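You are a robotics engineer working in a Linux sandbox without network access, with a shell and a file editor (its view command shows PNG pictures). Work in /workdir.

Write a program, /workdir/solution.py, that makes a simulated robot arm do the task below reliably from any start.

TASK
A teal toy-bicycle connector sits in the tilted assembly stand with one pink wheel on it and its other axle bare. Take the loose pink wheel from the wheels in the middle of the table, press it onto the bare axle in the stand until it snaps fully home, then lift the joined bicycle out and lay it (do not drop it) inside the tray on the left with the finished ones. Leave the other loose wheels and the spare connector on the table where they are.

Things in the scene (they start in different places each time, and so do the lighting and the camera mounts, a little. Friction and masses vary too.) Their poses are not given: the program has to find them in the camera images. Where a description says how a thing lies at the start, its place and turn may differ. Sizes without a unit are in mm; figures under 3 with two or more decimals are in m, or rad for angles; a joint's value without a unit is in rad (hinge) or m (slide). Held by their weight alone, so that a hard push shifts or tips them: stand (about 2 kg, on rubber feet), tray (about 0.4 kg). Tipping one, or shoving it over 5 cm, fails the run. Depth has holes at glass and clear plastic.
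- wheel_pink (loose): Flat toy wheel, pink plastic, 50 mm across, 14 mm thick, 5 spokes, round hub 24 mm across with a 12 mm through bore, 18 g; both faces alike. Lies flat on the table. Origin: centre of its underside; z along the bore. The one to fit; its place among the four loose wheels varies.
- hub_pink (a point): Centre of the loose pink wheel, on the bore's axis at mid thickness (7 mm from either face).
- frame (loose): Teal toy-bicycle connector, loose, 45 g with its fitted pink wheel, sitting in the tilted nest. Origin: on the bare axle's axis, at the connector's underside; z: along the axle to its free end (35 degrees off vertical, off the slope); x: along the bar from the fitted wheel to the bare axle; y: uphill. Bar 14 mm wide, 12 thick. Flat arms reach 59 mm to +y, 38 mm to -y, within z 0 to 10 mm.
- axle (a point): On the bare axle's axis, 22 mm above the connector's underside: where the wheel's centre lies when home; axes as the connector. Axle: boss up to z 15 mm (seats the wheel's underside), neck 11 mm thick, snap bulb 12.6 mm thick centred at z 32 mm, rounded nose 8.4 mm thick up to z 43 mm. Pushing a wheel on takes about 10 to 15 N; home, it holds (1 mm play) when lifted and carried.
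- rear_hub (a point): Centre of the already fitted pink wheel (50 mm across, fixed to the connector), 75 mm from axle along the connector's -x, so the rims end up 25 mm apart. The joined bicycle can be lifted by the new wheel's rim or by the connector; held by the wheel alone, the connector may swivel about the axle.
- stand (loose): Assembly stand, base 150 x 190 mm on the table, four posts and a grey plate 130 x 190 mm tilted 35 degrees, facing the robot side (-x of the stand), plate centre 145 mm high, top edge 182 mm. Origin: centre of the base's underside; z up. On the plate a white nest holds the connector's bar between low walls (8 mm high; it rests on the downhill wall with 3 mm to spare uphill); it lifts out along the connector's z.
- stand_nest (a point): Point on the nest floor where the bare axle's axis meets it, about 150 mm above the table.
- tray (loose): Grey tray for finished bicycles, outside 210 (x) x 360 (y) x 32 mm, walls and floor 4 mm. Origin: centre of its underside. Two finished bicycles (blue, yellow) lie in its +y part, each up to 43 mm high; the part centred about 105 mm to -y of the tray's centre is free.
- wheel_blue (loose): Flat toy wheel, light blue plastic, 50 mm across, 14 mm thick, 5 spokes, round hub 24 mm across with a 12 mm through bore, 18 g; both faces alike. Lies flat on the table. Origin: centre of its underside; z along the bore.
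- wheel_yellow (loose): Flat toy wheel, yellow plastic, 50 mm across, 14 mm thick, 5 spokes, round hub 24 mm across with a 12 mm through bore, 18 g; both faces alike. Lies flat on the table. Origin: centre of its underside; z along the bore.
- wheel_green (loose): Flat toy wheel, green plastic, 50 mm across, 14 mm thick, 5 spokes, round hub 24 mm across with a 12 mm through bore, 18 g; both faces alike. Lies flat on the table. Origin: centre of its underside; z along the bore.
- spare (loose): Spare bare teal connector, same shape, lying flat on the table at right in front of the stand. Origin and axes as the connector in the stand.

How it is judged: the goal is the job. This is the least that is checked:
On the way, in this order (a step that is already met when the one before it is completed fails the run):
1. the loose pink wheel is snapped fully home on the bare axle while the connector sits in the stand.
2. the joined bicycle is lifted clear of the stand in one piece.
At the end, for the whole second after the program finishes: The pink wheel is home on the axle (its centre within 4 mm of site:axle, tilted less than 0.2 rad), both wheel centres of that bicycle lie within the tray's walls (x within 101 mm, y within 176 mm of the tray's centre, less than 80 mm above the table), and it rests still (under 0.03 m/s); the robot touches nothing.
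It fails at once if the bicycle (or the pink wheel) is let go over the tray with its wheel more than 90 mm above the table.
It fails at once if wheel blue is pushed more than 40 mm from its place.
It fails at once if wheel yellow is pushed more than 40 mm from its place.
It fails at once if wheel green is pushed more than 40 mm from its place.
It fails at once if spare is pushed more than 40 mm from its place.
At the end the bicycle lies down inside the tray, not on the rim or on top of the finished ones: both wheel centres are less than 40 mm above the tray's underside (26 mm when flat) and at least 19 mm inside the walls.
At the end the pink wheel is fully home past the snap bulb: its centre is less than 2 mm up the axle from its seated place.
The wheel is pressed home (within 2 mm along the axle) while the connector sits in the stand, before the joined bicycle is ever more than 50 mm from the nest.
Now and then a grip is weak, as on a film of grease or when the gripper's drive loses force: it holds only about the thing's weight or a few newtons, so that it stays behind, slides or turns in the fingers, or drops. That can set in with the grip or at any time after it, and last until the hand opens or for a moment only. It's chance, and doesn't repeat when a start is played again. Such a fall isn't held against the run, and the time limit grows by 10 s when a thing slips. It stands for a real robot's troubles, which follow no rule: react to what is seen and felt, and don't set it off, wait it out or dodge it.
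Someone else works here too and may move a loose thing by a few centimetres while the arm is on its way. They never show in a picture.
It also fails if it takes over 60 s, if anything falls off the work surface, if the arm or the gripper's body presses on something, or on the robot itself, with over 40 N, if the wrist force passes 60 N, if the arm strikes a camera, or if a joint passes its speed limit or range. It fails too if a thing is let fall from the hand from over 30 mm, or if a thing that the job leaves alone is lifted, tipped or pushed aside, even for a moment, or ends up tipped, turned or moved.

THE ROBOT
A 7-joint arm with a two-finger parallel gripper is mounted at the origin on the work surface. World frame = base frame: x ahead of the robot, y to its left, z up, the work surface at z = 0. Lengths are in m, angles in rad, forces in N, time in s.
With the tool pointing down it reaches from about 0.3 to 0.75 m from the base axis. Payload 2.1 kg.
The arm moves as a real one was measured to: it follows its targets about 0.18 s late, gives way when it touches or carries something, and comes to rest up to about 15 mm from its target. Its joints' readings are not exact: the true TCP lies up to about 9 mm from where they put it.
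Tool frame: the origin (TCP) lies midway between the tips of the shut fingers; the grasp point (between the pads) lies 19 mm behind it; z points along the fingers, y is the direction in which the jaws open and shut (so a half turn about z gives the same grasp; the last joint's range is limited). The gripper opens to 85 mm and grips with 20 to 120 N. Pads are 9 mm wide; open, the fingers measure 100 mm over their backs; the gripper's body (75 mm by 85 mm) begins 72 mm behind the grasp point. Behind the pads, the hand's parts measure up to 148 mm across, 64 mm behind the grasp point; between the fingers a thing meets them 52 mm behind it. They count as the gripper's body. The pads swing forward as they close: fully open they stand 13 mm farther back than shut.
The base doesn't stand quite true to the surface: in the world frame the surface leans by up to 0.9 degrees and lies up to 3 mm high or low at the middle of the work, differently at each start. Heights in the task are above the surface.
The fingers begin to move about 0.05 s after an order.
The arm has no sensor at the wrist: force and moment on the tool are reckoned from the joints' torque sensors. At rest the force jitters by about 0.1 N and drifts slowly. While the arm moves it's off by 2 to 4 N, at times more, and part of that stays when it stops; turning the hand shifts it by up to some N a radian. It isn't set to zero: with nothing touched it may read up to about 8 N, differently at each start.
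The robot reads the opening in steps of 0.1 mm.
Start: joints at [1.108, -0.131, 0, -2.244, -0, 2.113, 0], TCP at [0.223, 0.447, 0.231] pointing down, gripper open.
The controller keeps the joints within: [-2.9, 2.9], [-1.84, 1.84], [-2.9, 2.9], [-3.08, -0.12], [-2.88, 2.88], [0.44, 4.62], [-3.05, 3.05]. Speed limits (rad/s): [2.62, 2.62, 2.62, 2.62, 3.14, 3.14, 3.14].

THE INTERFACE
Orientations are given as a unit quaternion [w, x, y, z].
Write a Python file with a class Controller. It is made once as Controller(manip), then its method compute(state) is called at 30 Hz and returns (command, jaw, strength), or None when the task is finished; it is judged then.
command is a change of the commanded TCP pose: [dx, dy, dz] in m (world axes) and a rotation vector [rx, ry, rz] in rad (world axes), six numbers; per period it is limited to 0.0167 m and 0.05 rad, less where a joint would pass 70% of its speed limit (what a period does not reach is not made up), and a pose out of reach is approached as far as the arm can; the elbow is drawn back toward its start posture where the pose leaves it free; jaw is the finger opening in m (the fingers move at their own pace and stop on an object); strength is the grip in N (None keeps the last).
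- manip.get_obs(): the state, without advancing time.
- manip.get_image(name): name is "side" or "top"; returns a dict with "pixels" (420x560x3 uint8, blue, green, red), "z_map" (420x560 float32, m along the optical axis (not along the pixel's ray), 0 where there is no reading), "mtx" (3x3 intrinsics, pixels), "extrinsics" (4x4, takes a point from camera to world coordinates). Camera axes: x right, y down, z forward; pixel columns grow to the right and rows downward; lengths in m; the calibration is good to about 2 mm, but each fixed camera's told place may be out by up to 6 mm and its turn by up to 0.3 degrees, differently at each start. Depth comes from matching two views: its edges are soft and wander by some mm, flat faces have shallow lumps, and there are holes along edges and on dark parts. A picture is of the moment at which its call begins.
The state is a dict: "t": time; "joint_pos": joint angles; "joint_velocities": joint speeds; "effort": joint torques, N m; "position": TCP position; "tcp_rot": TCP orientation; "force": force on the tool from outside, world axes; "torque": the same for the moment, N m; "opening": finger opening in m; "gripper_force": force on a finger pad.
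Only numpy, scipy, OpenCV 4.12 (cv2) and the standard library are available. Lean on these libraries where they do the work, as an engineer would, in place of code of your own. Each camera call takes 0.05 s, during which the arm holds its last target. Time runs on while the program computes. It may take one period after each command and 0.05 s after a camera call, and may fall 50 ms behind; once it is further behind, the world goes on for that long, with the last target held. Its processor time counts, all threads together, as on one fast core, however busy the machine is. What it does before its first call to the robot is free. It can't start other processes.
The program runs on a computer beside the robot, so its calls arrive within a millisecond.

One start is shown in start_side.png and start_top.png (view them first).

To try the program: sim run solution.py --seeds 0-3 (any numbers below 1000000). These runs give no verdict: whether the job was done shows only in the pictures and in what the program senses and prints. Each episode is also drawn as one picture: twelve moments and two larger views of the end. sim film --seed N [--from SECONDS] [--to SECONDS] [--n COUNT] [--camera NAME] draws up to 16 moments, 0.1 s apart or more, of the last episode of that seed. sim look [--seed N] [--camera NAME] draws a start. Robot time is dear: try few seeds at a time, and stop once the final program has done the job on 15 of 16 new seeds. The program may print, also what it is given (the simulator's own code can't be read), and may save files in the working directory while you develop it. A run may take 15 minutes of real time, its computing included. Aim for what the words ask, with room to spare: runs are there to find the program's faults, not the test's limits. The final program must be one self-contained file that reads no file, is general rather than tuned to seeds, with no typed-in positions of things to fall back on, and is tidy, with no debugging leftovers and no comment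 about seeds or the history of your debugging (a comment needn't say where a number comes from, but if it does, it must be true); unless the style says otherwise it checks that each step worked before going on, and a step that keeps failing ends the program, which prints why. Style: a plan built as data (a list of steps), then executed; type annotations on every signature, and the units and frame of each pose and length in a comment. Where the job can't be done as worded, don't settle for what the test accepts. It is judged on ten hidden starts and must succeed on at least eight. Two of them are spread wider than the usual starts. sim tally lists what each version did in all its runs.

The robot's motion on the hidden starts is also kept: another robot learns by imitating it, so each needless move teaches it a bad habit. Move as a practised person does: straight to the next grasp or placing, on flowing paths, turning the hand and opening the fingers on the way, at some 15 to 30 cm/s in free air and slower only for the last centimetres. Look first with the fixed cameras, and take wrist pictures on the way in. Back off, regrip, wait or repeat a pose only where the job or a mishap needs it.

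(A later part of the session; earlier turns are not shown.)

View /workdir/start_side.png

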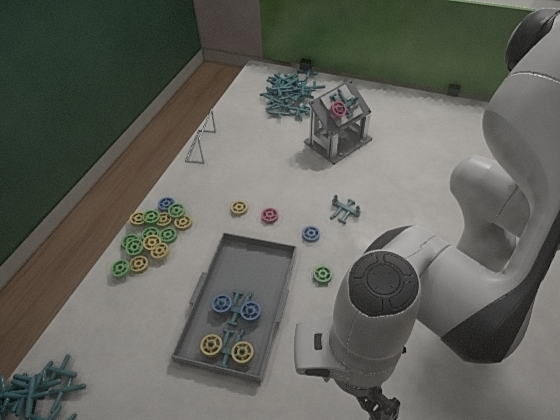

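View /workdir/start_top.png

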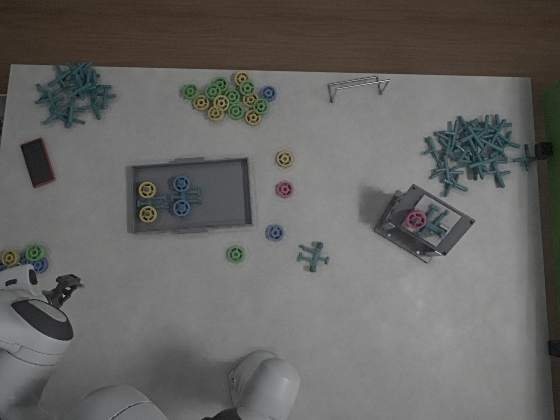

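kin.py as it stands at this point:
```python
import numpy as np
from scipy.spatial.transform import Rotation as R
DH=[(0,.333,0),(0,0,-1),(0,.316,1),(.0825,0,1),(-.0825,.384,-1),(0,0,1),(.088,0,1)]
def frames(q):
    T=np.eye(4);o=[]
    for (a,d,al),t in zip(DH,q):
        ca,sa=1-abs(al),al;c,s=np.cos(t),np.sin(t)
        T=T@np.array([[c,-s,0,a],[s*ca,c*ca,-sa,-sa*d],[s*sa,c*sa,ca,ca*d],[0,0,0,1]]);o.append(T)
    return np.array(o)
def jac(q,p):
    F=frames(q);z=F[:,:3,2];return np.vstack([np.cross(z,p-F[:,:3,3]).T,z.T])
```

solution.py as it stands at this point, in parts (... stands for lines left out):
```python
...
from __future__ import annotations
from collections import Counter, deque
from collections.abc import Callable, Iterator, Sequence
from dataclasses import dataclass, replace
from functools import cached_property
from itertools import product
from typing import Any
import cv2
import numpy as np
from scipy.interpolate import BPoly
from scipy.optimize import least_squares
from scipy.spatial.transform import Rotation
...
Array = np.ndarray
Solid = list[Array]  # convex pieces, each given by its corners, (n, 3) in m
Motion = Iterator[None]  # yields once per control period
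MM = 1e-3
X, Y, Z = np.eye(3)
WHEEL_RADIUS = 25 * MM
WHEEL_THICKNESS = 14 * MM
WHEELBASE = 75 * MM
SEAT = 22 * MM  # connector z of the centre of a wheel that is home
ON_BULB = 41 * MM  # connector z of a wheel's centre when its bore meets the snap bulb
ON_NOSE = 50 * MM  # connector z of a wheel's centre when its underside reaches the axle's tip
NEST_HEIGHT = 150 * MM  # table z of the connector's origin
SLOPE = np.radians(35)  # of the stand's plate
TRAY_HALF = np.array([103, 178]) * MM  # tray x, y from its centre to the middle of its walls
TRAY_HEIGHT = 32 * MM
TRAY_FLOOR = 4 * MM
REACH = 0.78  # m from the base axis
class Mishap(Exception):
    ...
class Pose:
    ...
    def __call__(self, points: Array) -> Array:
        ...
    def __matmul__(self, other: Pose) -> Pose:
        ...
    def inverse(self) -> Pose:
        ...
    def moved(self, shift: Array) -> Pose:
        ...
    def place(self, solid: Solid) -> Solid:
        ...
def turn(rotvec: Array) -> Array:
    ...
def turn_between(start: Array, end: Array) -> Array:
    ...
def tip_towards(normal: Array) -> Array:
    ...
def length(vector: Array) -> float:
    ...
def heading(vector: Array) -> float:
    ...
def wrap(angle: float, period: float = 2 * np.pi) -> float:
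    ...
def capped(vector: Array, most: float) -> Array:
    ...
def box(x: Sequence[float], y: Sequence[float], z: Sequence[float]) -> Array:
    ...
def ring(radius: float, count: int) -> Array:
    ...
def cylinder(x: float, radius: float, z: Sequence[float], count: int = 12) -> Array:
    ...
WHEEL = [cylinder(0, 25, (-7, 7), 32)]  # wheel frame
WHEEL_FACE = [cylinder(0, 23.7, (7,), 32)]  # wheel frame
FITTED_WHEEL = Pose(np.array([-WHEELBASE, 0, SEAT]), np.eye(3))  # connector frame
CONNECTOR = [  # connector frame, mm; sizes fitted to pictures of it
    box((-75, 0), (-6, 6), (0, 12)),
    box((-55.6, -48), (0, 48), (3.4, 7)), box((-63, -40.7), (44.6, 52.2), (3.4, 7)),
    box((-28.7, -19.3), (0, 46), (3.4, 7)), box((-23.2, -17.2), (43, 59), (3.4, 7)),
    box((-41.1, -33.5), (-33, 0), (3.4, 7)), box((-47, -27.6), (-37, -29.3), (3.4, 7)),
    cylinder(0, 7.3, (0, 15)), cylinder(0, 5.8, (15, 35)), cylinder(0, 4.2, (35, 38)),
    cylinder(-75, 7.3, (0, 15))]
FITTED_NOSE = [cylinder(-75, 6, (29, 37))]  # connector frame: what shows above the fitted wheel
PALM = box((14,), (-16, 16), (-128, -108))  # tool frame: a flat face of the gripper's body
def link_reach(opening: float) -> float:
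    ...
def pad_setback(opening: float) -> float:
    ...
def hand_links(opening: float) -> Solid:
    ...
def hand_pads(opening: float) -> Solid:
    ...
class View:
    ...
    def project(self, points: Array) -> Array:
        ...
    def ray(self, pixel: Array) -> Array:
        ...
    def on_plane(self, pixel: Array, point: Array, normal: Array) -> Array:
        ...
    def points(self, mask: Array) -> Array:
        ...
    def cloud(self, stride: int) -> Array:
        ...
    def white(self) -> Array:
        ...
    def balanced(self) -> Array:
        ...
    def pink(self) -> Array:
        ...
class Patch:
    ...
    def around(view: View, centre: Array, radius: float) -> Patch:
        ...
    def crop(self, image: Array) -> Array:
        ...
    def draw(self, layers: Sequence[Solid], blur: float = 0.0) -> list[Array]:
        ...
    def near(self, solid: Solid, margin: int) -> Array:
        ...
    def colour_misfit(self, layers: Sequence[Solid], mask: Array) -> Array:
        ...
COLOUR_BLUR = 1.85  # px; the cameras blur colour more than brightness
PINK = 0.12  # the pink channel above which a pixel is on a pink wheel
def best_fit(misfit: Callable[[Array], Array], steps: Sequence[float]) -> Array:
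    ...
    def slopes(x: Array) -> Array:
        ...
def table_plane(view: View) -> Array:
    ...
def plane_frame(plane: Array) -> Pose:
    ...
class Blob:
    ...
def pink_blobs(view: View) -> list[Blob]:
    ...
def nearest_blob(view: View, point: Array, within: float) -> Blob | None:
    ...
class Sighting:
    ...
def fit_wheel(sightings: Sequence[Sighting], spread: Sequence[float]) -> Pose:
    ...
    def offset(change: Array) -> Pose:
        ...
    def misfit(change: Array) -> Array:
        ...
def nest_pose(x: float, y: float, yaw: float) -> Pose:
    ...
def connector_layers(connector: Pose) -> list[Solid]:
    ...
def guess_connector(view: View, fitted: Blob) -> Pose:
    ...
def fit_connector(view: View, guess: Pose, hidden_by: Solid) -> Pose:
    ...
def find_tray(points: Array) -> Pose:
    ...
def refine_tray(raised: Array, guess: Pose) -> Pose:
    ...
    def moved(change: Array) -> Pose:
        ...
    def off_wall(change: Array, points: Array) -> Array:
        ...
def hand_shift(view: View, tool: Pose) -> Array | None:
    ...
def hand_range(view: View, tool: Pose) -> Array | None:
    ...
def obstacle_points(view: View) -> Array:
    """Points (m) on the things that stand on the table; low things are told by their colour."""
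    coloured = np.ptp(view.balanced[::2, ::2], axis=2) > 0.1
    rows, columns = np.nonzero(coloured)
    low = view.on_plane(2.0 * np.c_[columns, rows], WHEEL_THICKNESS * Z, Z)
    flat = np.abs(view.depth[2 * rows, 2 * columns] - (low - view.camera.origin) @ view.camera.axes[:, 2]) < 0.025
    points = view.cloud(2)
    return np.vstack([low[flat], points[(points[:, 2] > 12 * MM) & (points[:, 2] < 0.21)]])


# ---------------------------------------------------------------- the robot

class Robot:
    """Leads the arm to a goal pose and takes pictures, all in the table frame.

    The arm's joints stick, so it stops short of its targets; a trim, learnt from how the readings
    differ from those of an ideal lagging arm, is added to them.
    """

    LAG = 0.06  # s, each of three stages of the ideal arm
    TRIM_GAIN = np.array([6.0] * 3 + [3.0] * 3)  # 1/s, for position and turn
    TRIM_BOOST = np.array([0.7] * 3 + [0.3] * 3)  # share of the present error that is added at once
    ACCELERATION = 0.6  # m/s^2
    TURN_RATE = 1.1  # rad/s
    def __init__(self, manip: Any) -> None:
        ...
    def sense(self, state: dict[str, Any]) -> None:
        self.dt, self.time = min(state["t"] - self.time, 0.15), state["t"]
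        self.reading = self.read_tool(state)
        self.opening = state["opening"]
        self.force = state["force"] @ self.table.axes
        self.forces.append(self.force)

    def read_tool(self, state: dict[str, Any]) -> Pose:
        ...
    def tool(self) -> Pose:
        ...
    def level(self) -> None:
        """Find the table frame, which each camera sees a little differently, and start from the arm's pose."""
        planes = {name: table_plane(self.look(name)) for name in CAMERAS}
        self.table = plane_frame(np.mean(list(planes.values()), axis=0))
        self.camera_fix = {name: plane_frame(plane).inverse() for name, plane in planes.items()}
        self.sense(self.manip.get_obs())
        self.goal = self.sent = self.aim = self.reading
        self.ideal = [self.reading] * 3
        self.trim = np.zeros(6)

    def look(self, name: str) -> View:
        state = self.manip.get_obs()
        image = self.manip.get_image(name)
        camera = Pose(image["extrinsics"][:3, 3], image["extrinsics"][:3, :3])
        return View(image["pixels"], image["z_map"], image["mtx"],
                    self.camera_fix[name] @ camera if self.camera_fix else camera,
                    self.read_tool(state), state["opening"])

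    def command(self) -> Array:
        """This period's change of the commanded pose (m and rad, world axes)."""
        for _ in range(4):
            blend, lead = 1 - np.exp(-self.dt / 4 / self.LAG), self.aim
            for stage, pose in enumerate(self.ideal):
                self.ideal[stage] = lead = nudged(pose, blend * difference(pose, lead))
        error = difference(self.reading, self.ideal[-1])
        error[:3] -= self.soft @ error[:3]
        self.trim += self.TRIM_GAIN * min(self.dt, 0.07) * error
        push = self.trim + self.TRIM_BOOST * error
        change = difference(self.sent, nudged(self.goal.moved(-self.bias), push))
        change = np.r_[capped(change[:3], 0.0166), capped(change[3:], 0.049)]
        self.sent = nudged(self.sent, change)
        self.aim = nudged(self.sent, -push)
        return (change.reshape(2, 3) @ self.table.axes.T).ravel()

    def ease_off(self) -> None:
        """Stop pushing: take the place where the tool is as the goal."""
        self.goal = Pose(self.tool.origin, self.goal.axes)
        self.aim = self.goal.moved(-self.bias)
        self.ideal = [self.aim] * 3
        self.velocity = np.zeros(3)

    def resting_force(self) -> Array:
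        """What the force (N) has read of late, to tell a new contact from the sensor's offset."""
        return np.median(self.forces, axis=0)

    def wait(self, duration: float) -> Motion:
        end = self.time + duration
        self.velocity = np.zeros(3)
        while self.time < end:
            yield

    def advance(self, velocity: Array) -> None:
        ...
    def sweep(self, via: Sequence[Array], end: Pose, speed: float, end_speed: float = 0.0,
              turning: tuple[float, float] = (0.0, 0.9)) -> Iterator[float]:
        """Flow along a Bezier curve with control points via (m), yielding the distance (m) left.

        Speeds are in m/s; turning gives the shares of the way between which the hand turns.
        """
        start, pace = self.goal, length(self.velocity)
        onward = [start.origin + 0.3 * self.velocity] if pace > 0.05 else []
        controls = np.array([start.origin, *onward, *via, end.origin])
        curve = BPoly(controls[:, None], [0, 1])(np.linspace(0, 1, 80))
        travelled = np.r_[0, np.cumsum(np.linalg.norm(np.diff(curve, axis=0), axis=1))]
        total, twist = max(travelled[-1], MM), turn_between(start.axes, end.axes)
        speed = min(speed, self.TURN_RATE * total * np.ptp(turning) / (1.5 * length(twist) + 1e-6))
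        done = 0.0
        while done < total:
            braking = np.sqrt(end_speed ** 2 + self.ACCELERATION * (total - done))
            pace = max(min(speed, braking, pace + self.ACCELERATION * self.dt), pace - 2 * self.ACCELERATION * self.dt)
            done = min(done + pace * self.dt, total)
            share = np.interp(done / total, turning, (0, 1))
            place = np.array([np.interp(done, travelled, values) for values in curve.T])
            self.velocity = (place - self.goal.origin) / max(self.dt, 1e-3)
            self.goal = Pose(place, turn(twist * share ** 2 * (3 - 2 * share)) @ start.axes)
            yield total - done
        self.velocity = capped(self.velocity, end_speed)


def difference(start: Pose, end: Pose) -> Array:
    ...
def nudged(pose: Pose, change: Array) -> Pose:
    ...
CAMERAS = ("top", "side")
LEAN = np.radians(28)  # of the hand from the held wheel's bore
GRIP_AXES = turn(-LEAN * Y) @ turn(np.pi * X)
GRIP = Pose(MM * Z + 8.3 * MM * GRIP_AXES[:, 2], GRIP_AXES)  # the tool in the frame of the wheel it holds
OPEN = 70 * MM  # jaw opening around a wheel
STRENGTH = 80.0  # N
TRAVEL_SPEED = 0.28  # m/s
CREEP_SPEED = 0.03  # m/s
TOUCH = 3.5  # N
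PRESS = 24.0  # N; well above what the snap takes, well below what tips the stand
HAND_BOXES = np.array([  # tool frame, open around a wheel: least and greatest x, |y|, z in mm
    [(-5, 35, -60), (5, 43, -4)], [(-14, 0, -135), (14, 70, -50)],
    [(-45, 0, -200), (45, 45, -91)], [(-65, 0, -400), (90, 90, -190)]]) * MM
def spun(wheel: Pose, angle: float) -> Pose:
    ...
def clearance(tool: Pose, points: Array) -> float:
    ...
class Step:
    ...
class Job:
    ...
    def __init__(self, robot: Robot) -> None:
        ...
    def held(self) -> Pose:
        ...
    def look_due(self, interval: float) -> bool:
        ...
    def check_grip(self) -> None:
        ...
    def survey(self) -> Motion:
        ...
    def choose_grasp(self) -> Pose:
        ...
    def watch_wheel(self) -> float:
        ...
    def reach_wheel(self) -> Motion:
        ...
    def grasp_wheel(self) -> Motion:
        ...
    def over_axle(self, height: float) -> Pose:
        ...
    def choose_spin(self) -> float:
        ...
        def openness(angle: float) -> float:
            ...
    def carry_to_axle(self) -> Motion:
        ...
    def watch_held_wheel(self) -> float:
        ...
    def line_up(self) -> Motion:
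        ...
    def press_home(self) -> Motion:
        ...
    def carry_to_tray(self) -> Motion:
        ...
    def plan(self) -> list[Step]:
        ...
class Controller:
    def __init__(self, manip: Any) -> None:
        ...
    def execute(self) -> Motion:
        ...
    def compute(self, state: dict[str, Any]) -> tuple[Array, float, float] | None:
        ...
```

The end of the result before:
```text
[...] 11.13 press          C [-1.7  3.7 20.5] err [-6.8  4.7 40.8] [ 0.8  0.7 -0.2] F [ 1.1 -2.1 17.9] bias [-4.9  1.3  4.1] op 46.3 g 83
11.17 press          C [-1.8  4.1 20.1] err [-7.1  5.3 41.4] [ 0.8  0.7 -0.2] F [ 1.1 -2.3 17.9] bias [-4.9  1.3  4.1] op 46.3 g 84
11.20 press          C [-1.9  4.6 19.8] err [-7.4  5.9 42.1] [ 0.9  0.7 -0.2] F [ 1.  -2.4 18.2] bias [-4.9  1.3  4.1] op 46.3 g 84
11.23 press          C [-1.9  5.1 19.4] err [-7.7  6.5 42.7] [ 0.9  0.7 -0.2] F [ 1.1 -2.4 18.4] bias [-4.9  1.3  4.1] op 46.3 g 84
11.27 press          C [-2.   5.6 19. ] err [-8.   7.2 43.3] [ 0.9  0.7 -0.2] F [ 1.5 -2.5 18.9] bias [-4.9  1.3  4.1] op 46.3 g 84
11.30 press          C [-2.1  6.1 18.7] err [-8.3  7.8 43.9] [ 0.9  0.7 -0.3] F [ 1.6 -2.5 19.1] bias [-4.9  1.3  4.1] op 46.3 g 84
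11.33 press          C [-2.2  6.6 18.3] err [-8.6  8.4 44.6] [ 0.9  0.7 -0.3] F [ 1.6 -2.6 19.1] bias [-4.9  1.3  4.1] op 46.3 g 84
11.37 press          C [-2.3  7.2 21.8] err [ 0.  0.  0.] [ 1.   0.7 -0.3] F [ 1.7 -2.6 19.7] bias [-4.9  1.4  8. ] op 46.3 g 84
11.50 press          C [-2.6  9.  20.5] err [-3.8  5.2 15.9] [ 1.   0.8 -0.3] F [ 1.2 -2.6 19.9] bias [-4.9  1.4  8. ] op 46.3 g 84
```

```bash
cd /workdir; cat > idn2.py <<'E'
from kin import *;import pickle
from scipy.optimize import least_squares
from scipy.spatial.transform import Slerp
np.set_printoptions(precision=3,suppress=True,linewidth=200)
MS=[2.93,2.94,2.24,2.62,2.33,1.82,0.63,1.1]
CM=[(0,-.018,-.039),(0.003,-.074,.009),(.041,-.005,-.029),(-.046,.063,-.009),(-.002,.029,-.097),(.06,-.041,-.01),(.005,.009,.08),(0,0,.17)]
def mass(q):
    F=frames(q);z=F[:,:3,2];M=np.zeros((7,7))
    for i,(m,c) in enumerate(zip(MS,CM)):
        k=min(i,6);p=F[k,:3,:3]@c+F[k,:3,3];Jv=np.cross(z,p-F[:,:3,3]);Jv[k+1:]=0;Jw=z.copy();Jw[k+1:]=0
        M+=m*Jv@Jv.T+m*.004*Jw@Jw.T
    return M
if __name__=='__main__':
  log,_=pickle.load(open('ex1.pkl','rb'))
  t=np.array([l['t'] for l in log]);q=np.array([l['joint_pos'] for l in log]);qd=np.array([l['joint_velocities'] for l in log])
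  P=np.array([l['position'] for l in log]);Rq=R.from_quat([l['tcp_rot'] for l in log],scalar_first=True)
  C=np.array([l['cmd'] for l in log]);Cr=Slerp(t,R.from_quat([l['cr'] for l in log],scalar_first=True))
  J=np.array([jac(l['joint_pos'],l['position']) for l in log]);qdd=np.gradient(qd,t,axis=0);M=np.array([mass(a) for a in q])
  ok=((t<14.1)|(t>16.2))&(t>.5);W=np.array([1,1,1,.2,.2,.2])
  for back in (0,.1914):
    Jf=np.array([jac(a,p-r.as_matrix()[:,2]*back) for a,p,r in zip(q,P,Rq)])
    def res(x):
        d,kx,kr,dx,dr,v0,sq,sd,ms=x[:9];f=x[9:16];arm=x[16:23];b=x[23:30];g=x[30:37]
        td=np.clip(t-d,t[0],t[-1]);E=np.c_[np.array([np.interp(td,t,c) for c in C.T]).T-P,(Cr(td)*Rq.inv()).as_rotvec()]
        K=np.diag([40,30,50,25,35,25,10])*sq+np.einsum('nij,i,nik->njk',Jf,[kx]*3+[kr]*3,Jf);D=np.diag([4,6,5,5,3,2,1])*sd+np.einsum('nij,i,nik->njk',Jf,[dx]*3+[dr]*3,Jf)
        tau=np.einsum('nij,nj->ni',D,qd)+ms*np.einsum('nij,nj->ni',M,qdd)+arm*qdd+f*np.tanh(qd/v0)+b*qd+g
        return ((E-np.einsum('nij,nj->ni',J,np.linalg.solve(K,tau[...,None])[...,0]))*W)[ok]
    x0=np.r_[.03,400,15,37,2,.003,1,1,1,[.7]*7,[.2]*7,[0]*14];sc=np.r_[.03,300,15,30,2,.005,1,1,.3,[1]*7,[.3]*7,[2]*7,[.3]*7]
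    r=least_squares(lambda x:np.r_[res(x).ravel(),(x-x0)/sc*.002],x0,x_scale=sc,loss='soft_l1',f_scale=.001)
    print(back,res(r.x).std(0)*1e3,np.median(abs(res(r.x)),0)*1e3);print(r.x[:9]);print(r.x[9:].reshape(4,7))
E
python3 idn2.py
```

```text
0 [2.64  1.723 2.593 1.264 1.166 1.233] [1.799 1.115 1.411 0.922 0.555 0.812]
[ 0.091 70.404  3.681  3.163  0.368  0.004  0.34   0.329  0.138]
[[ 0.071  0.275  0.117  0.347  0.303  0.158  0.14 ]
 [-0.115  0.06  -0.073 -0.025 -0.06  -0.045 -0.021]
 [ 0.554 -0.436  0.017 -0.11  -0.224 -0.051  0.071]
 [-0.116 -0.176  0.197  0.042  0.085  0.06  -0.035]]
0.1914 [2.036 1.387 2.329 1.111 1.033 1.121] [1.011 0.891 1.158 0.787 0.59  0.586]
[  0.095 191.725   8.437   7.445   0.798   0.004   0.483   0.556   0.137]
[[ 0.376  0.499  0.405  0.573  0.437  0.216  0.247]
 [-0.134  0.165 -0.051 -0.071 -0.114 -0.073 -0.04 ]
 [ 0.174 -0.261 -0.122  0.501 -0.636 -0.293  0.041]
 [-0.131 -0.301  0.238  0.022  0.087  0.065 -0.051]]
```

```bash
cd /workdir; which gcc cc g++ tcc; cat > idn3.py <<'E'
from idn2 import *
log,_=pickle.load(open('ex1.pkl','rb'))
t=np.array([l['t'] for l in log]);q=np.array([l['joint_pos'] for l in log])
Q0=np.array([1.108,-0.131,0,-2.244,0,2.113,0])
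def fk(q):
    F=frames(q)[-1];return F[:3,3]+F[:3,2]*.2984,F[:3,:3]
def ik(qc,p,Rm,k,lam,its=3,cap=9):
    for it in range(its):
        a,b=fk(qc);J=jac(qc,a);e=np.r_[p-a,R.from_matrix(Rm@b.T).as_rotvec()];Ji=J.T@np.linalg.inv(J@J.T+lam**2*np.eye(6))
        n=np.linalg.svd(J)[2][-1]
        qc=qc+Ji@e+(n*np.clip(k*n@(Q0-qc),-cap,cap) if it==0 else 0)
    return qc
def replay(k,lam=1e-3,cap=9):
    qc=q[0].copy();o=[]
    for l in log[1:]:
        qc=ik(qc,l['cmd'],R.from_quat(l['cr'],scalar_first=True).as_matrix(),k,lam,cap=cap);o.append(qc)
    return np.array(o+[qc])
if __name__=='__main__':
  for k in(.005,.01,.015,.02,.025,.03,.05,.1):
    o=replay(k);d=np.array([np.interp(t-.18,t,c) for c in o.T]).T-q;print(k,np.sqrt((d**2).mean(0)),np.sqrt((d[t<5]**2).mean(0)))
E
python3 idn3.py
```

```text
0.005 [0.463 0.052 0.467 0.038 0.279 0.059 0.222] [0.271 0.029 0.282 0.034 0.036 0.021 0.035]
0.01 [0.478 0.052 0.482 0.038 0.352 0.058 0.278] [0.261 0.029 0.272 0.034 0.035 0.02  0.035]
0.015 [0.567 0.137 0.603 0.091 0.756 0.243 0.608] [0.252 0.029 0.263 0.034 0.035 0.02  0.035]
0.02 [0.651 0.214 0.674 0.111 0.81  0.3   0.669] [0.244 0.029 0.255 0.034 0.035 0.02  0.035]
0.025 [0.995 0.506 1.095 0.116 1.139 0.325 0.874] [0.238 0.029 0.249 0.034 0.034 0.02  0.035]
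0.03 [0.987 0.516 1.09  0.119 1.156 0.331 0.886] [0.232 0.029 0.243 0.034 0.034 0.02  0.035]
0.05 [0.981 0.527 1.088 0.128 1.194 0.342 0.918] [0.215 0.029 0.227 0.034 0.033 0.02  0.035]
0.1 [0.984 0.53  1.095 0.136 1.231 0.349 0.95 ] [0.196 0.029 0.207 0.034 0.032 0.02  0.035]
which: no gcc in (/usr/local/sbin:/usr/local/bin:/usr/sbin:/usr/bin:/sbin:/bin)
which: no cc in (/usr/local/sbin:/usr/local/bin:/usr/sbin:/usr/bin:/sbin:/bin)
which: no g++ in (/usr/local/sbin:/usr/local/bin:/usr/sbin:/usr/bin:/sbin:/bin)
which: no tcc in (/usr/local/sbin:/usr/local/bin:/usr/sbin:/usr/bin:/sbin:/bin)
```

```bash
cd /workdir; cat > idn4.py <<'E'
from idn3 import *
P=np.array([l['position'] for l in log]);Rq=R.from_quat([l['tcp_rot'] for l in log],scalar_first=True)
qs=np.array([np.interp(t+.15,t,c) for c in q.T]).T
from scipy.ndimage import gaussian_filter1d
qs=gaussian_filter1d(qs,3,axis=0)
QC=np.array([ik(a,l['cmd'],R.from_quat(l['cr'],scalar_first=True).as_matrix(),0,1e-3) for a,l in zip(qs,log)])
h=1/120;T=np.arange(0,t[-1],h);idx=np.clip(np.searchsorted(t,T),0,len(t)-1)
J=np.array([jac(a,p) for a,p in zip(q,P)]);Jf=np.array([jac(a,p-r.as_matrix()[:,2]*.1914) for a,p,r in zip(q,P,Rq)]);M=np.array([mass(a) for a in q])
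JP=np.einsum('nij,nik->njk',Jf[:,:3],Jf[:,:3]);JR=np.einsum('nij,nik->njk',Jf[:,3:],Jf[:,3:])
# command i+1 was sent one period before t[i+1]; it is held in between
tt=np.ravel(np.c_[t[1:]-1/30,t[1:]-1e-6]);qq=np.repeat(QC[1:],2,0);qq[0::2]=QC[:-1]
KQ=np.array([40,30,50,25,35,25,10]);DQ=np.array([4,6,5,5,3,2,1]);I7=np.eye(7)
def sim(X):
    B=len(X);d,kx,kr,dx,dr,v0,sq,sd,ms,tf=X[:,:10].T[...,None,None];f=X[:,10:17];arm=X[:,17:24];b=X[:,24:31];g=X[:,31:38]
    U=np.array([[np.interp(T-di,tt,c) for c in qq.T] for di in d.ravel()]).transpose(2,0,1)
    x=np.tile(q[0],(B,1));v=x*0;u=x.copy();o=[];al=1-np.exp(-h/np.maximum(tf[:,0],1e-3))
    for k,i in enumerate(idx):
        o.append(x);u=u+al*(U[k]-u)
        K=I7*KQ*sq+kx*JP[i]+kr*JR[i];D=I7*DQ*sd+dx*JP[i]+dr*JR[i]+I7*b[:,None];Mm=ms*M[i]+I7*abs(arm)[:,None]
        rhs=(Mm@v[...,None])+h*(K@(u-x)[...,None]-g[...,None]);A=Mm+h*D;w=v
        for _ in range(3): w=np.linalg.solve(A+h*I7*(abs(f)/np.sqrt(w**2+v0[:,0]**2))[:,None],rhs)[...,0]
        v=w;x=x+h*v
    o=np.array(o);j=np.clip(t/h,0,len(T)-1.001);a=j.astype(int);fr=(j-a)[:,None,None];e=o[a]*(1-fr)+o[a+1]*fr-q[:,None]
    return (np.einsum('nij,nbj->bni',J,e)*[1,1,1,.2,.2,.2])
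ok=((t<14.1)|(t>16.5))&(t>.5)
x0=np.r_[.02,400,15,37,2,.003,1,1,1,.02,[.8]*7,[.2]*7,[0]*14];sc=np.r_[.03,200,10,20,2,.004,.5,.5,.1,.03,[1]*7,[.3]*7,[2]*7,[.3]*7]
def res(X): return np.c_[sim(X)[:,ok].reshape(len(X),-1),(X-x0)/sc*.004]
def jacf(x):
    r=res(np.vstack([x,x+np.diag(sc*.01)]));return ((r[1:]-r[0])/(sc*.01)[:,None]).T
r=least_squares(lambda x:res(x[None])[0],x0,jacf,x_scale=sc,loss='soft_l1',f_scale=.001,max_nfev=30)
e=sim(r.x[None])[0][ok];print(e.std(0)*1e3,np.median(abs(e),0)*1e3);print(r.x[:10]);print(r.x[10:].reshape(4,7));np.save('arm.npy',r.x)
E
time OPENBLAS_NUM_THREADS=1 python3 idn4.py
```

```text
[0.825 0.614 0.996 0.53  0.704 0.431] [0.621 0.404 0.727 0.433 0.557 0.362]
[  0.023 365.623  16.059  37.05    2.309   0.001   0.846   1.217   0.828   0.023]
[[ 0.521  0.998  0.464  1.065  0.842  0.408  0.49 ]
 [ 0.203  0.361  0.149  0.171  0.105  0.083  0.051]
 [ 1.362 -1.198  0.83   0.158 -0.251  0.07   0.245]
 [-0.008 -0.723  0.118  0.262  0.146  0.1   -0.087]]

real	0m32.066s
user	0m31.741s
sys	0m0.271s
```

```bash
cd /workdir; cat > idn5.py <<'E'
from idn3 import *
qd=np.array([l['joint_velocities'] for l in log]);P=np.array([l['position'] for l in log])
# how does the self-motion relate to the posture error?
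for i in range(20,len(t),22):
    n=np.linalg.svd(jac(q[i],P[i]))[2][-1];n*=np.sign(n[0]);print(f'{t[i]:.1f}',q[i],n.round(2),f'{n@qd[i]:.3f} {n@(Q0-q[i]):.3f} {n[:4]@(Q0-q[i])[:4]:.3f}')
E
python3 idn5.py
```

```text
0.8 [ 1.079 -0.152 -0.046 -2.304 -0.002  2.132 -0.09 ] [ 0.71 -0.   -0.69  0.   -0.12 -0.    0.09] -0.010 -0.003 -0.011
1.6 [ 0.898 -0.286 -0.248 -2.582 -0.096  2.278 -0.566] [ 0.67 -0.05 -0.67  0.   -0.25 -0.02  0.19] -0.113 0.058 -0.031
2.3 [ 0.657 -0.228 -0.466 -2.665 -0.152  2.452 -1.158] [ 0.65 -0.07 -0.68  0.01 -0.26 -0.02  0.19] -0.208 0.166 -0.027
3.0 [ 0.524 -0.13  -0.455 -2.637 -0.112  2.515 -1.39 ] [ 0.68 -0.04 -0.7   0.   -0.17 -0.01  0.12] -0.211 0.236 0.080
3.9 [ 0.43  -0.122 -0.371 -2.637 -0.014  2.521 -1.479] [ 0.68 -0.03 -0.7   0.   -0.16 -0.    0.11] -0.241 0.370 0.203
4.6 [ 0.315 -0.033 -0.4   -2.611  0.585  2.463 -2.112] [ 0.7  -0.01 -0.71 -0.   -0.04  0.01  0.02] -0.168 0.344 0.276
5.5 [ 0.209 -0.003 -0.322 -2.587  0.649  2.424 -2.199] [ 0.71 -0.   -0.71 -0.   -0.    0.    0.  ] -0.085 0.414 0.408
6.2 [ 0.166 -0.025 -0.229 -2.669  0.875  2.613 -2.017] [ 0.71 -0.   -0.71 -0.   -0.02  0.01  0.02] -0.153 0.549 0.502
6.9 [ 0.186 -0.087 -0.137 -2.771  1.108  2.833 -1.795] [ 0.7  -0.01 -0.71 -0.01 -0.08  0.05  0.05] 0.001 0.694 0.542
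7.8 [ 0.199 -0.087 -0.106 -2.78   1.207  2.904 -1.734] [ 0.7  -0.01 -0.71 -0.01 -0.08  0.05  0.05] -0.023 0.694 0.555
8.5 [ 0.317 -0.062  0.047 -2.756  1.781  3.257 -1.515] [ 0.69  0.01 -0.7   0.03  0.11  0.04 -0.14] 0.035 0.135 0.595
9.3 [ 0.393 -0.017 -0.029 -2.679  2.016  3.292 -1.684] [ 0.67  0.01 -0.69  0.04  0.17  0.01 -0.19] -0.009 -0.196 0.479
10.1 [ 0.311 -0.027 -0.112 -2.754  1.445  3.028 -1.716] [ 0.71 -0.   -0.71 -0.   -0.02  0.02  0.01] -0.043 0.503 0.483
10.8 [ 0.134  0.015 -0.206 -2.652  0.861  2.558 -2.18 ] [ 0.71  0.   -0.71  0.    0.01 -0.01 -0.01] -0.087 0.516 0.544
11.5 [ 0.069  0.082 -0.166 -2.579  0.768  2.478 -2.296] [ 0.71  0.01 -0.7   0.01  0.07 -0.04 -0.05] -0.113 0.463 0.618
12.3 [ 0.013  0.103 -0.111 -2.575  0.766  2.478 -2.31 ] [ 0.71  0.01 -0.7   0.01  0.09 -0.05 -0.06] -0.098 0.502 0.696
13.1 [-0.036  0.147 -0.058 -2.566  0.773  2.503 -2.334] [ 0.7   0.01 -0.69  0.02  0.13 -0.07 -0.09] -0.084 0.487 0.765
13.8 [-0.078  0.192 -0.01  -2.557  0.801  2.534 -2.367] [ 0.7   0.01 -0.68  0.02  0.17 -0.09 -0.11] -0.074 0.460 0.825
14.6 [-0.119  0.222  0.032 -2.55   0.819  2.554 -2.394] [ 0.69  0.   -0.67  0.02  0.2  -0.1  -0.13] -0.062 0.455 0.880
15.4 [-0.146  0.219  0.053 -2.534  0.821  2.555 -2.395] [ 0.69 -0.   -0.68  0.02  0.19 -0.1  -0.13] -0.039 0.495 0.912
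16.2 [-0.158  0.163  0.068 -2.534  0.767  2.505 -2.341] [ 0.7  -0.   -0.69  0.02  0.14 -0.07 -0.1 ] -0.064 0.631 0.939
16.9 [-0.158 -0.256  0.063 -2.509  0.555  2.143 -2.017] [ 0.7   0.01 -0.68 -0.02 -0.18  0.09  0.13] 0.035 1.289 0.921
17.8 [-0.131 -0.288  0.022 -2.497  0.528  2.111 -1.975] [ 0.7  -0.   -0.67 -0.02 -0.2   0.09  0.15] 0.109 1.272 0.872
18.5 [-0.235 -0.438 -0.111 -2.736  0.534  2.594 -1.948] [ 0.58 -0.04 -0.61 -0.04 -0.43  0.13  0.3 ] 0.124 1.442 0.684
19.2 [ 0.122 -0.42  -0.526 -2.834  0.885  3.196 -2.155] [ 0.14 -0.08 -0.25 -0.12 -0.74  0.08  0.59] 0.136 1.746 -0.086
20.1 [ 0.159 -0.418 -0.559 -2.834  0.867  3.215 -2.15 ] [ 0.09 -0.07 -0.21 -0.12 -0.75  0.07  0.6 ] 0.048 1.750 -0.121
20.8 [-0.711 -0.355  0.391 -2.834  0.54   3.14  -1.608] [ 0.24  0.01 -0.38 -0.07 -0.71  0.06  0.54] 0.157 1.733 0.540
21.6 [-1.163 -0.467  0.867 -2.798  0.244  2.998 -1.188] [ 0.23  0.11 -0.37 -0.03 -0.72  0.04  0.53] 0.220 1.616 0.852
22.4 [-1.16  -0.467  0.837 -2.798  0.141  2.997 -1.093] [ 0.22  0.1  -0.37 -0.02 -0.73  0.02  0.53] 0.147 1.491 0.834
23.1 [-0.771 -0.348  0.399 -2.926  0.225  3.35  -0.964] [ 0.21  0.04 -0.    0.03  0.77  0.01 -0.6 ] -0.001 -0.335 0.428
23.9 [-0.481 -0.172  0.007 -3.018  0.03   3.771 -0.615] [ 0.71  0.   -0.64  0.    0.22  0.   -0.22] 0.025 0.985 1.129
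24.7 [-0.476 -0.168 -0.007 -3.018  0.003  3.777 -0.603] [ 0.71 -0.   -0.64  0.    0.21  0.   -0.21] 0.016 0.988 1.116
25.4 [-0.474 -0.168 -0.286 -2.932 -0.66   3.629 -0.567] [ 0.69 -0.05 -0.63 -0.04  0.25 -0.06 -0.26] 0.025 0.992 0.879
26.1 [-0.359 -0.135 -0.54  -2.668 -1.552  3.526 -0.062] [ 0.71 -0.06 -0.7  -0.   -0.04 -0.1  -0.01] -0.041 0.743 0.660
27.0 [-0.45  -0.118 -0.441 -2.649 -1.568  3.526 -0.033] [ 0.71 -0.04 -0.7  -0.   -0.04 -0.08 -0.  ] -0.174 0.854 0.796
27.7 [-0.541 -0.111 -0.35  -2.632 -1.593  3.532  0.002] [ 0.71 -0.03 -0.7   0.   -0.04 -0.08  0.01] -0.159 0.962 0.925
28.4 [-0.616 -0.104 -0.275 -2.616 -1.613  3.539  0.028] [ 0.71 -0.02 -0.7   0.   -0.05 -0.07  0.01] -0.122 1.054 1.032
29.2 [-0.67  -0.101 -0.221 -2.616 -1.613  3.543  0.028] [ 0.71 -0.02 -0.7   0.   -0.04 -0.07  0.01] -0.087 1.130 1.108
29.9 [-0.705 -0.098 -0.183 -2.616 -1.607  3.546  0.028] [ 0.71 -0.01 -0.7   0.   -0.04 -0.06  0.01] -0.058 1.184 1.159
30.6 [-0.726 -0.097 -0.152 -2.616 -1.596  3.546  0.028] [ 0.71 -0.01 -0.7   0.   -0.04 -0.06  0.01] -0.040 1.225 1.195
31.4 [-0.738 -0.096 -0.13  -2.616 -1.586  3.546  0.028] [ 0.71 -0.01 -0.7   0.   -0.03 -0.06  0.  ] -0.026 1.253 1.219
32.1 [-0.753 -0.096 -0.121 -2.616 -1.585  3.546  0.028] [ 0.71 -0.01 -0.7   0.   -0.03 -0.06  0.  ] -0.022 1.270 1.236
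32.9 [-0.768 -0.096 -0.114 -2.616 -1.585  3.548  0.028] [ 0.71 -0.01 -0.7   0.   -0.03 -0.06  0.  ] -0.021 1.287 1.252
```

```bash
cd /workdir; cat > idn5.py <<'E'
from idn3 import *
import glob
A=[];y=[]
for lg in (log,pickle.load(open('logs/0.pkl','rb'))[0]):
  for l in lg[20:]:
    n=np.linalg.svd(jac(l['joint_pos'],l['position']))[2][-1];A.append(n*(Q0-l['joint_pos']));y.append(n@l['joint_velocities'])
A=np.array(A);y=np.array(y);c=np.linalg.lstsq(A,y,rcond=None)[0];print(c,(A@c-y).std(),y.std())
def ik2(qc,p,Rm,W,lam):
    for it in range(2):
        a,b=fk(qc);J=jac(qc,a);e=np.r_[p-a,R.from_matrix(Rm@b.T).as_rotvec()];Ji=J.T@np.linalg.inv(J@J.T+lam**2*np.eye(6))
        n=np.linalg.svd(J)[2][-1];qc=qc+Ji@e+(n*(n@(W*(Q0-qc)))/30 if it==0 else 0)
    return qc
for W in (c,np.array([0,0,1,0,0,0,0]),np.array([0,0,1,0,.1,0,0]),np.array([0,0,1,0,.3,0,0]),np.array([0,0,2,0,.3,0,0]),np.array([0,0,1,0,1,0,0])):
    qc=q[0];o=[]
    for l in log: qc=ik2(qc,l['cmd'],R.from_quat(l['cr'],scalar_first=True).as_matrix(),W,1e-3);o.append(qc)
    d=np.array([np.interp(t-.18,t,c) for c in np.array(o).T]).T-q;print(W,np.sqrt((d**2).mean(0)),np.sqrt((d[t<5]**2).mean(0)))
E
python3 idn5.py
```

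```text
[-0.018  0.263  0.446  8.745  0.582  1.063  0.227] 0.20401080027080107 0.22985907089259514
[-0.018  0.263  0.446  8.745  0.582  1.063  0.227] [0.114 0.027 0.115 0.025 0.06  0.019 0.052] [0.12  0.027 0.125 0.028 0.02  0.016 0.027]
[0 0 1 0 0 0 0] [0.126 0.027 0.126 0.025 0.068 0.021 0.062] [0.063 0.029 0.061 0.028 0.028 0.017 0.045]
[0.  0.  1.  0.  0.1 0.  0. ] [0.131 0.026 0.13  0.024 0.056 0.021 0.055] [0.065 0.029 0.063 0.028 0.029 0.017 0.045]
[0.  0.  1.  0.  0.3 0.  0. ] [0.142 0.025 0.141 0.023 0.047 0.021 0.051] [0.067 0.03  0.065 0.028 0.029 0.017 0.046]
[0.  0.  2.  0.  0.3 0.  0. ] [0.184 0.026 0.183 0.024 0.103 0.023 0.091] [0.183 0.031 0.183 0.029 0.048 0.018 0.06 ]
[0 0 1 0 1 0 0] [0.179 0.026 0.178 0.024 0.109 0.025 0.094] [0.075 0.03  0.074 0.028 0.031 0.017 0.047]
```

```bash
cd /workdir; cat > armsim.py <<'E'
import numpy as np,cv2
from kin import frames
from idn2 import mass
from scipy.spatial.transform import Rotation as R
Q0=np.array([1.108,-0.131,0,-2.244,0,2.113,0]);X_=np.load('arm.npy');W=np.array([0,0,.8,0,.15,0,0])
KQ=np.array([40,30,50,25,35,25,10]);DQ=np.array([4,6,5,5,3,2,1]);VL=np.array([2.62]*4+[3.14]*3)
def fkj(q,d=.2984):
    F=frames(q);p=F[-1,:3,3]+F[-1,:3,2]*d;z=F[:,:3,2];r=p-F[:,:3,3]
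    return p,F[-1,:3,:3],np.vstack([(z[:,[1,2,0]]*r[:,[2,0,1]]-z[:,[2,0,1]]*r[:,[1,2,0]]).T,z.T])
class Sim:
    def __init__(s,rng):
        s.rng=rng;s.q=Q0.copy();s.v=np.zeros(7);s.qc=Q0.copy();s.u=Q0.copy();s.t=0;s.hist=[(-1,Q0),(0,Q0)];s.f=X_[10:17]*rng.uniform(.7,1.3,7);s.g=X_[31:38]*rng.uniform(0,1.5,7)*.5;s.lim=0
    def get_obs(s):
        p,Rm,J=fkj(s.q);return dict(t=s.t,joint_pos=s.q.copy(),joint_velocities=s.v+s.rng.normal(0,.0006,7),position=p,tcp_rot=R.from_matrix(Rm).as_quat(scalar_first=True),force=np.zeros(3),opening=.047,gripper_force=80)
    def run(s,T):
        _,kx,kr,dx,dr,v0,sq,sd,ms,tf=X_[:10];J=fkj(s.q,.107)[2];K=np.diag(KQ*sq)+J.T*([kx]*3+[kr]*3)@J;D=np.diag(DQ*sd+X_[24:31])+J.T*([dx]*3+[dr]*3)@J;M=ms*mass(s.q)+np.diag(X_[17:24])
        n=round(T*120);h=T/n;ts=np.array([a for a,b in s.hist[-8:]]);qs=np.array([b for a,b in s.hist[-8:]])
        for _ in range(n):
            s.u=s.u+(1-np.exp(-h/tf))*(np.array([np.interp(s.t-X_[0],ts,c) for c in qs.T])-s.u);rhs=M@s.v+h*(K@(s.u-s.q)-s.g);w=s.v
            for _ in range(3):w=np.linalg.solve(M+h*D+h*np.diag(s.f/np.sqrt(w**2+v0**2)),rhs)
            s.v=w;s.q=s.q+h*w;s.t+=h
    def step(s,c):
        p,Rm,J=fkj(s.qc);p=p+c[:3];Rm=cv2.Rodrigues(c[3:])[0]@Rm;q=s.qc
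        for it in range(2):
            a,b,J=fkj(q);e=np.r_[p-a,R.from_matrix(Rm@b.T).as_rotvec()];Ji=J.T@np.linalg.inv(J@J.T+1e-6*np.eye(6))
            q=q+Ji@e+((np.eye(7)-Ji@J)@(W*(Q0-q))/30 if it==0 else 0)
        d=q-s.qc;k=min(1,1/max((abs(d)*30/(.7*VL)).max(),1e-9));s.lim+=k<1
        s.hist+=[(s.t+1e-6,s.qc),(s.t+1/30,s.qc+d*k)];s.qc=s.qc+d*k;s.run(1/30)
E
python3 - <<'E'
s=open('/workdir/part2.py').read()
a=s.index("    def command(self)");b=s.index("    def ease_off")
s=s[:a]+'''    def command(self) -> Array:
        """This period's change of the commanded pose (m and rad, world axes)."""
        for _ in range(4):
            blend, lead = 1 - np.exp(-self.dt / 4 / self.LAG), self.aim
            for stage, pose in enumerate(self.ideal):
                self.ideal[stage] = lead = nudged(pose, blend * difference(pose, lead))
        pace = difference(self.ideal[2], self.ideal[1]) / self.LAG
        coming = difference(self.ideal[1], self.ideal[0]) / self.LAG
        jacobian = arm_jacobian(self.joints, TCP_REACH)
        actual = jacobian @ self.joint_speeds
        error, lagging = difference(self.reading, self.ideal[2]), pace - actual
        error[:3] -= self.soft @ error[:3]
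        lagging[:3] -= self.soft @ lagging[:3]
        care = 1 / (1 + length(pace[:3]) / self.CARE)
        self.trim += self.KI * care * min(self.dt, 0.07) * error
        wanted = self.joint_speeds + np.linalg.pinv(jacobian) @ (coming + self.KE * error - actual)
        flange = arm_jacobian(self.joints, FLANGE_REACH)
        stiffness = np.diag(JOINT_STIFFNESS) + flange.T * FLANGE_STIFFNESS @ flange
        sticking = jacobian @ np.linalg.solve(stiffness, self.FF * JOINT_FRICTION * np.tanh(wanted / self.V0))
        self.sticking += self.FB * (sticking - self.sticking)
        push = self.trim + self.sticking + care * (self.KP * error + self.KD * lagging)
        change = difference(self.sent, nudged(self.goal.moved(-self.bias), push))
        change = np.r_[capped(change[:3], 0.0166), capped(change[3:], 0.049)]
        self.sent = nudged(self.sent, change)
        self.aim = nudged(self.sent, -push)
        return (change.reshape(2, 3) @ self.table.axes.T).ravel()

'''+s[b:]
s=s.replace('''    TRIM_GAIN = np.array([6.0] * 3 + [3.0] * 3)  # 1/s, for position and turn
    TRIM_BOOST = np.array([0.7] * 3 + [0.3] * 3)  # share of the present error that is added at once
''','''    KI, KP, KD, KE, FF, V0, FB, CARE = 3.0, 0.5, 0.05, 0.0, 0.8, 0.01, 0.6, 0.15
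''')
s=s.replace('''        self.opening = state["opening"]
''','''        self.opening = state["opening"]
        self.joints, self.joint_speeds = state["joint_pos"], state["joint_velocities"]
''').replace("        self.trim = np.zeros(6)\n","        self.trim, self.sticking = np.zeros(6), np.zeros(6)\n")
s=s.replace("class Robot:",'''LINKS = [(0, 0.333, 0), (0, 0, -1), (0, 0.316, 1), (0.0825, 0, 1), (-0.0825, 0.384, -1), (0, 0, 1),
         (0.088, 0, 1)]  # modified Denavit-Hartenberg a (m), d (m) and twist (quarter turns)
FLANGE_REACH, TCP_REACH = 0.107, 0.2984  # m along the last joint's axis
JOINT_STIFFNESS = np.array([34, 25, 42, 21, 30, 21, 8.5])  # N m/rad; these three are fitted to logged motion
FLANGE_STIFFNESS = np.array([365] * 3 + [16] * 3)  # N/m and N m/rad
JOINT_FRICTION = np.array([0.52, 1.0, 0.46, 1.06, 0.84, 0.41, 0.49])  # N m


def arm_jacobian(joints: Array, reach: float) -> Array:
    """Velocity and turning rate, per joint speed, of the point this far (m) along the last joint's axis."""
    frames = [Pose(np.zeros(3), np.eye(3))]
    for (a, d, twist), angle in zip(LINKS, joints):
        twisted = turn(twist * np.pi / 2 * X)
        frames.append(frames[-1] @ Pose(a * X + d * twisted[:, 2], twisted @ turn(angle * Z)))
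    axes = np.array([frame.axes[:, 2] for frame in frames[1:]])
    levers = frames[-1](reach * Z) - np.array([frame.origin for frame in frames[1:]])
    return np.vstack([np.cross(axes, levers).T, axes.T])


class Robot:''')
open('/workdir/part2.py','w').write(s)
E
cat part1.py part2.py > solution.py
cat > tune.py <<'E'
from solution import *
import armsim,sys
from multiprocessing import Pool
np.set_printoptions(precision=2,suppress=True,linewidth=200)
def episode(a):
    seed,par=a;rng=np.random.default_rng(seed);sim=armsim.Sim(rng);r=Robot(sim)
    for k,v in par.items():setattr(r,k,v)
    r.sense(sim.get_obs());r.goal=r.sent=r.aim=r.reading;r.ideal=[r.reading]*3;r.trim=np.zeros(6);r.sticking=np.zeros(6)
    j=Job(r);j.connector=C=nest_pose(rng.uniform(.43,.6),rng.uniform(-.45,-.2),np.radians(rng.uniform(-155,-80)));j.eyes=[np.array([.31,-.056,1.25]),np.array([.24,.65,.99])];j.spin=j.choose_spin()
    w=Pose(np.array([rng.uniform(.42,.65),rng.uniform(-.13,.09),.007]),turn(rng.uniform(.7,1.6)*Z))@GRIP;E=[[],[]];V=[]
    def prog():
        above=w.moved(.03*Z);n=0
        for left in r.sweep([np.r_[w.origin[:2],.23]],above,.28,.045,(0,.85)):
            yield
            if left<.12 and j.look_due(.25):sim.run(.05)
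        while r.tool.origin[2]>w.origin[2]+.002:
            r.advance(-Z*np.interp(r.tool.origin[2]-w.origin[2],(.005,.025),(.025,.045)));yield
            h=r.tool.origin[2]-w.origin[2]
            if h>.012 and j.look_due(.25):sim.run(.05)
            if h<.006:E[0].append(length((r.tool.origin-w.origin)[:2]))
        r.goal=w;yield from r.wait(.4)
        b=j.over_axle(.082);ax=C.axes[:,2]
        for _ in r.sweep([w.origin+.22*Z,b.origin+.08*ax],b,.28,.03,(.08,.9)):yield
        while True:
            p=C.inverse()(j.held.origin)
            if p[2]<.044:break
            r.advance(-ax*.03);yield
            if p[2]>.06 and j.look_due(.45):sim.run(.1)
            if p[2]<.054:E[1].append(length(p[:2]))
    Q=[]
    for _ in prog():
        sim.step(r.command());r.sense(sim.get_obs());V.append(armsim.fkj(sim.q)[2][:3]@sim.v);Q.append(sim.q)
        if sim.t>15:break
    return np.max(E[0])*1e3,np.max(E[1])*1e3,np.sqrt((np.diff(V,axis=0)**2).sum(1).mean())*30,sim.t,sim.lim,np.min(Q,0)[3]
if __name__=='__main__':
  base=dict(KI=3.,KP=.5,KD=.05,KE=0.,FF=.8,V0=.01,FB=.6,CARE=.15)
  with Pool(4) as P:
    for ch in eval(sys.argv[1]):
        o=np.array(P.map(episode,[(s,{**base,**ch}) for s in range(12)]));print(ch,o.mean(0),o.max(0),flush=True)
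E
time OPENBLAS_NUM_THREADS=1 python3 tune.py "[dict(KI=6,KP=.7,KD=0,FF=0,CARE=9),dict(KI=0,KP=0,KD=0,FF=0),dict(KI=0,KP=0,KD=0,FF=1),dict(FF=0),{},dict(KI=5,KP=.8,KD=.08),dict(KI=5,KP=1.2,KD=.12),dict(KI=5,KP=.8,KD=.08,FF=0),dict(KE=3),dict(V0=.004),dict(V0=.025),dict(FF=1),dict(CARE=9),dict(CARE=.05)]"
```

```text
{'KI': 6, 'KP': 0.7, 'KD': 0, 'FF': 0, 'CARE': 9} [ 4.87  5.11  0.65  7.72  8.83 -2.76] [12.87  8.81  0.81  8.15 31.   -2.49]
{'KI': 0, 'KP': 0, 'KD': 0, 'FF': 0} [14.18 13.    0.38  8.39  6.83 -2.72] [30.01 29.3   0.41  9.22 23.   -2.45]
{'KI': 0, 'KP': 0, 'KD': 0, 'FF': 1} [ 6.27  7.66  0.38  8.13  6.58 -2.74] [19.82 23.89  0.41  8.87 21.   -2.47]
{'FF': 0} [ 2.96  0.91  0.43  7.8   9.58 -2.75] [ 5.13  2.01  0.46  8.25 26.   -2.47]
{} [ 2.36  0.75  0.41  7.78  7.17 -2.75] [ 4.47  2.83  0.47  8.22 24.   -2.48]
{'KI': 5, 'KP': 0.8, 'KD': 0.08} [ 2.1   0.78  0.43  7.78  8.08 -2.76] [ 3.81  2.1   0.5   8.22 27.   -2.48]
{'KI': 5, 'KP': 1.2, 'KD': 0.12} [ 1.25  0.5   0.43  7.77  8.   -2.75] [ 2.55  1.22  0.53  8.18 28.   -2.48]
{'KI': 5, 'KP': 0.8, 'KD': 0.08, 'FF': 0} [ 2.13  0.98  0.45  7.77 10.75 -2.76] [ 4.45  2.52  0.53  8.25 28.   -2.48]
{'KE': 3} [ 1.4   0.52  0.41  7.78  7.58 -2.75] [ 2.59  1.15  0.47  8.22 25.   -2.48]
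{'V0': 0.004} [ 2.43  0.77  0.41  7.78  7.33 -2.75] [ 5.21  2.93  0.47  8.22 24.   -2.48]
{'V0': 0.025} [ 2.26  0.81  0.41  7.79  7.17 -2.75] [ 3.84  2.38  0.47  8.25 24.   -2.48]
{'FF': 1} [ 2.44  0.73  0.41  7.78  7.08 -2.75] [ 4.26  2.74  0.47  8.22 23.   -2.48]
{'CARE': 9} [ 2.43  0.82  0.44  7.78  8.25 -2.76] [ 3.89  2.63  0.51  8.18 28.   -2.49]
{'CARE': 0.05} [ 2.16  1.05  0.4   7.81  7.17 -2.74] [ 5.09  2.55  0.44  8.25 22.   -2.47]

real	0m44.565s
user	2m42.087s
sys	0m0.187s
```

```bash
cd /workdir; python3 - <<'E'
s=open('/workdir/part2.py').read()
s=s.replace("        error[:3] -= self.soft @ error[:3]\n        lagging","        if self.FD: lagging=(error-getattr(self,'e0',error))/max(self.dt,.02);self.e0=error.copy()\n        error[:3] -= self.soft @ error[:3]\n        lagging")
open('/workdir/solution.py','w').write(open('/workdir/part1.py').read()+s.replace("    ACCELERATION","    FD=0\n    ACCELERATION",1))
E
time OPENBLAS_NUM_THREADS=1 python3 tune.py "[dict(KI=5,KP=1.2,KD=.12,FF=0),dict(KI=5,KP=1.2,KD=.12,FF=0,FD=1),dict(KI=7,KP=1.8,KD=.16,FF=0),dict(KI=7,KP=1.8,KD=.16,FF=0,FD=1),dict(KI=4,KP=1.6,KD=.12,FF=0,FD=1),dict(KI=8,KP=2.5,KD=.25,FF=0,FD=1),dict(KI=4,KP=1.,KD=.1,KE=3),dict(KI=4,KP=1.,KD=.1,KE=5,V0=.02),dict(KI=4,KP=1.,KD=.1,KE=3,TURN_RATE=.8),dict(KI=4,KP=1.,KD=.1,KE=3,FD=1),dict(KI=5,KP=1.2,KD=.12,FF=0,FD=1,TURN_RATE=.8,CARE=.4)]"
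```

```text
{'KI': 5, 'KP': 1.2, 'KD': 0.12, 'FF': 0} [ 1.58  0.59  0.45  7.78 10.83 -2.75] [ 3.1   1.61  0.52  8.22 28.   -2.48]
{'KI': 5, 'KP': 1.2, 'KD': 0.12, 'FF': 0, 'FD': 1} [ 1.55  0.62  0.45  7.79 10.67 -2.75] [ 3.23  1.72  0.54  8.22 28.   -2.48]
{'KI': 7, 'KP': 1.8, 'KD': 0.16, 'FF': 0} [ 1.19  0.65  0.48  7.78 11.   -2.75] [ 2.51  1.26  0.58  8.22 31.   -2.48]
{'KI': 7, 'KP': 1.8, 'KD': 0.16, 'FF': 0, 'FD': 1} [ 1.24  1.23  0.5   7.79  9.58 -2.75] [ 2.69  2.12  0.64  8.22 28.   -2.48]
{'KI': 4, 'KP': 1.6, 'KD': 0.12, 'FF': 0, 'FD': 1} [ 1.58  1.07  0.47  7.8   8.83 -2.75] [ 4.01  1.92  0.59  8.25 27.   -2.48]
{'KI': 8, 'KP': 2.5, 'KD': 0.25, 'FF': 0, 'FD': 1} [ 2.33  4.6   0.83  7.75 10.08 -2.75] [ 3.26 11.61  1.13  8.22 29.   -2.48]
{'KI': 4, 'KP': 1.0, 'KD': 0.1, 'KE': 3} [ 0.94  0.41  0.42  7.77  7.75 -2.75] [ 1.61  0.81  0.5   8.18 28.   -2.48]
{'KI': 4, 'KP': 1.0, 'KD': 0.1, 'KE': 5, 'V0': 0.02} [ 0.89  0.45  0.43  7.76  7.83 -2.75] [ 1.57  0.94  0.5   8.18 27.   -2.48]
{'KI': 4, 'KP': 1.0, 'KD': 0.1, 'KE': 3, 'TURN_RATE': 0.8} [ 0.94  0.41  0.41  7.91  6.42 -2.75] [ 1.61  0.9   0.5   8.38 28.   -2.48]
{'KI': 4, 'KP': 1.0, 'KD': 0.1, 'KE': 3, 'FD': 1} [ 0.92  0.41  0.43  7.77  7.67 -2.75] [ 1.77  0.88  0.51  8.18 27.   -2.48]
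{'KI': 5, 'KP': 1.2, 'KD': 0.12, 'FF': 0, 'FD': 1, 'TURN_RATE': 0.8, 'CARE': 0.4} [ 1.29  0.77  0.47  7.93  7.08 -2.75] [ 3.22  1.66  0.62  8.35 29.   -2.48]

real	0m35.926s
user	2m10.996s
sys	0m0.166s
```

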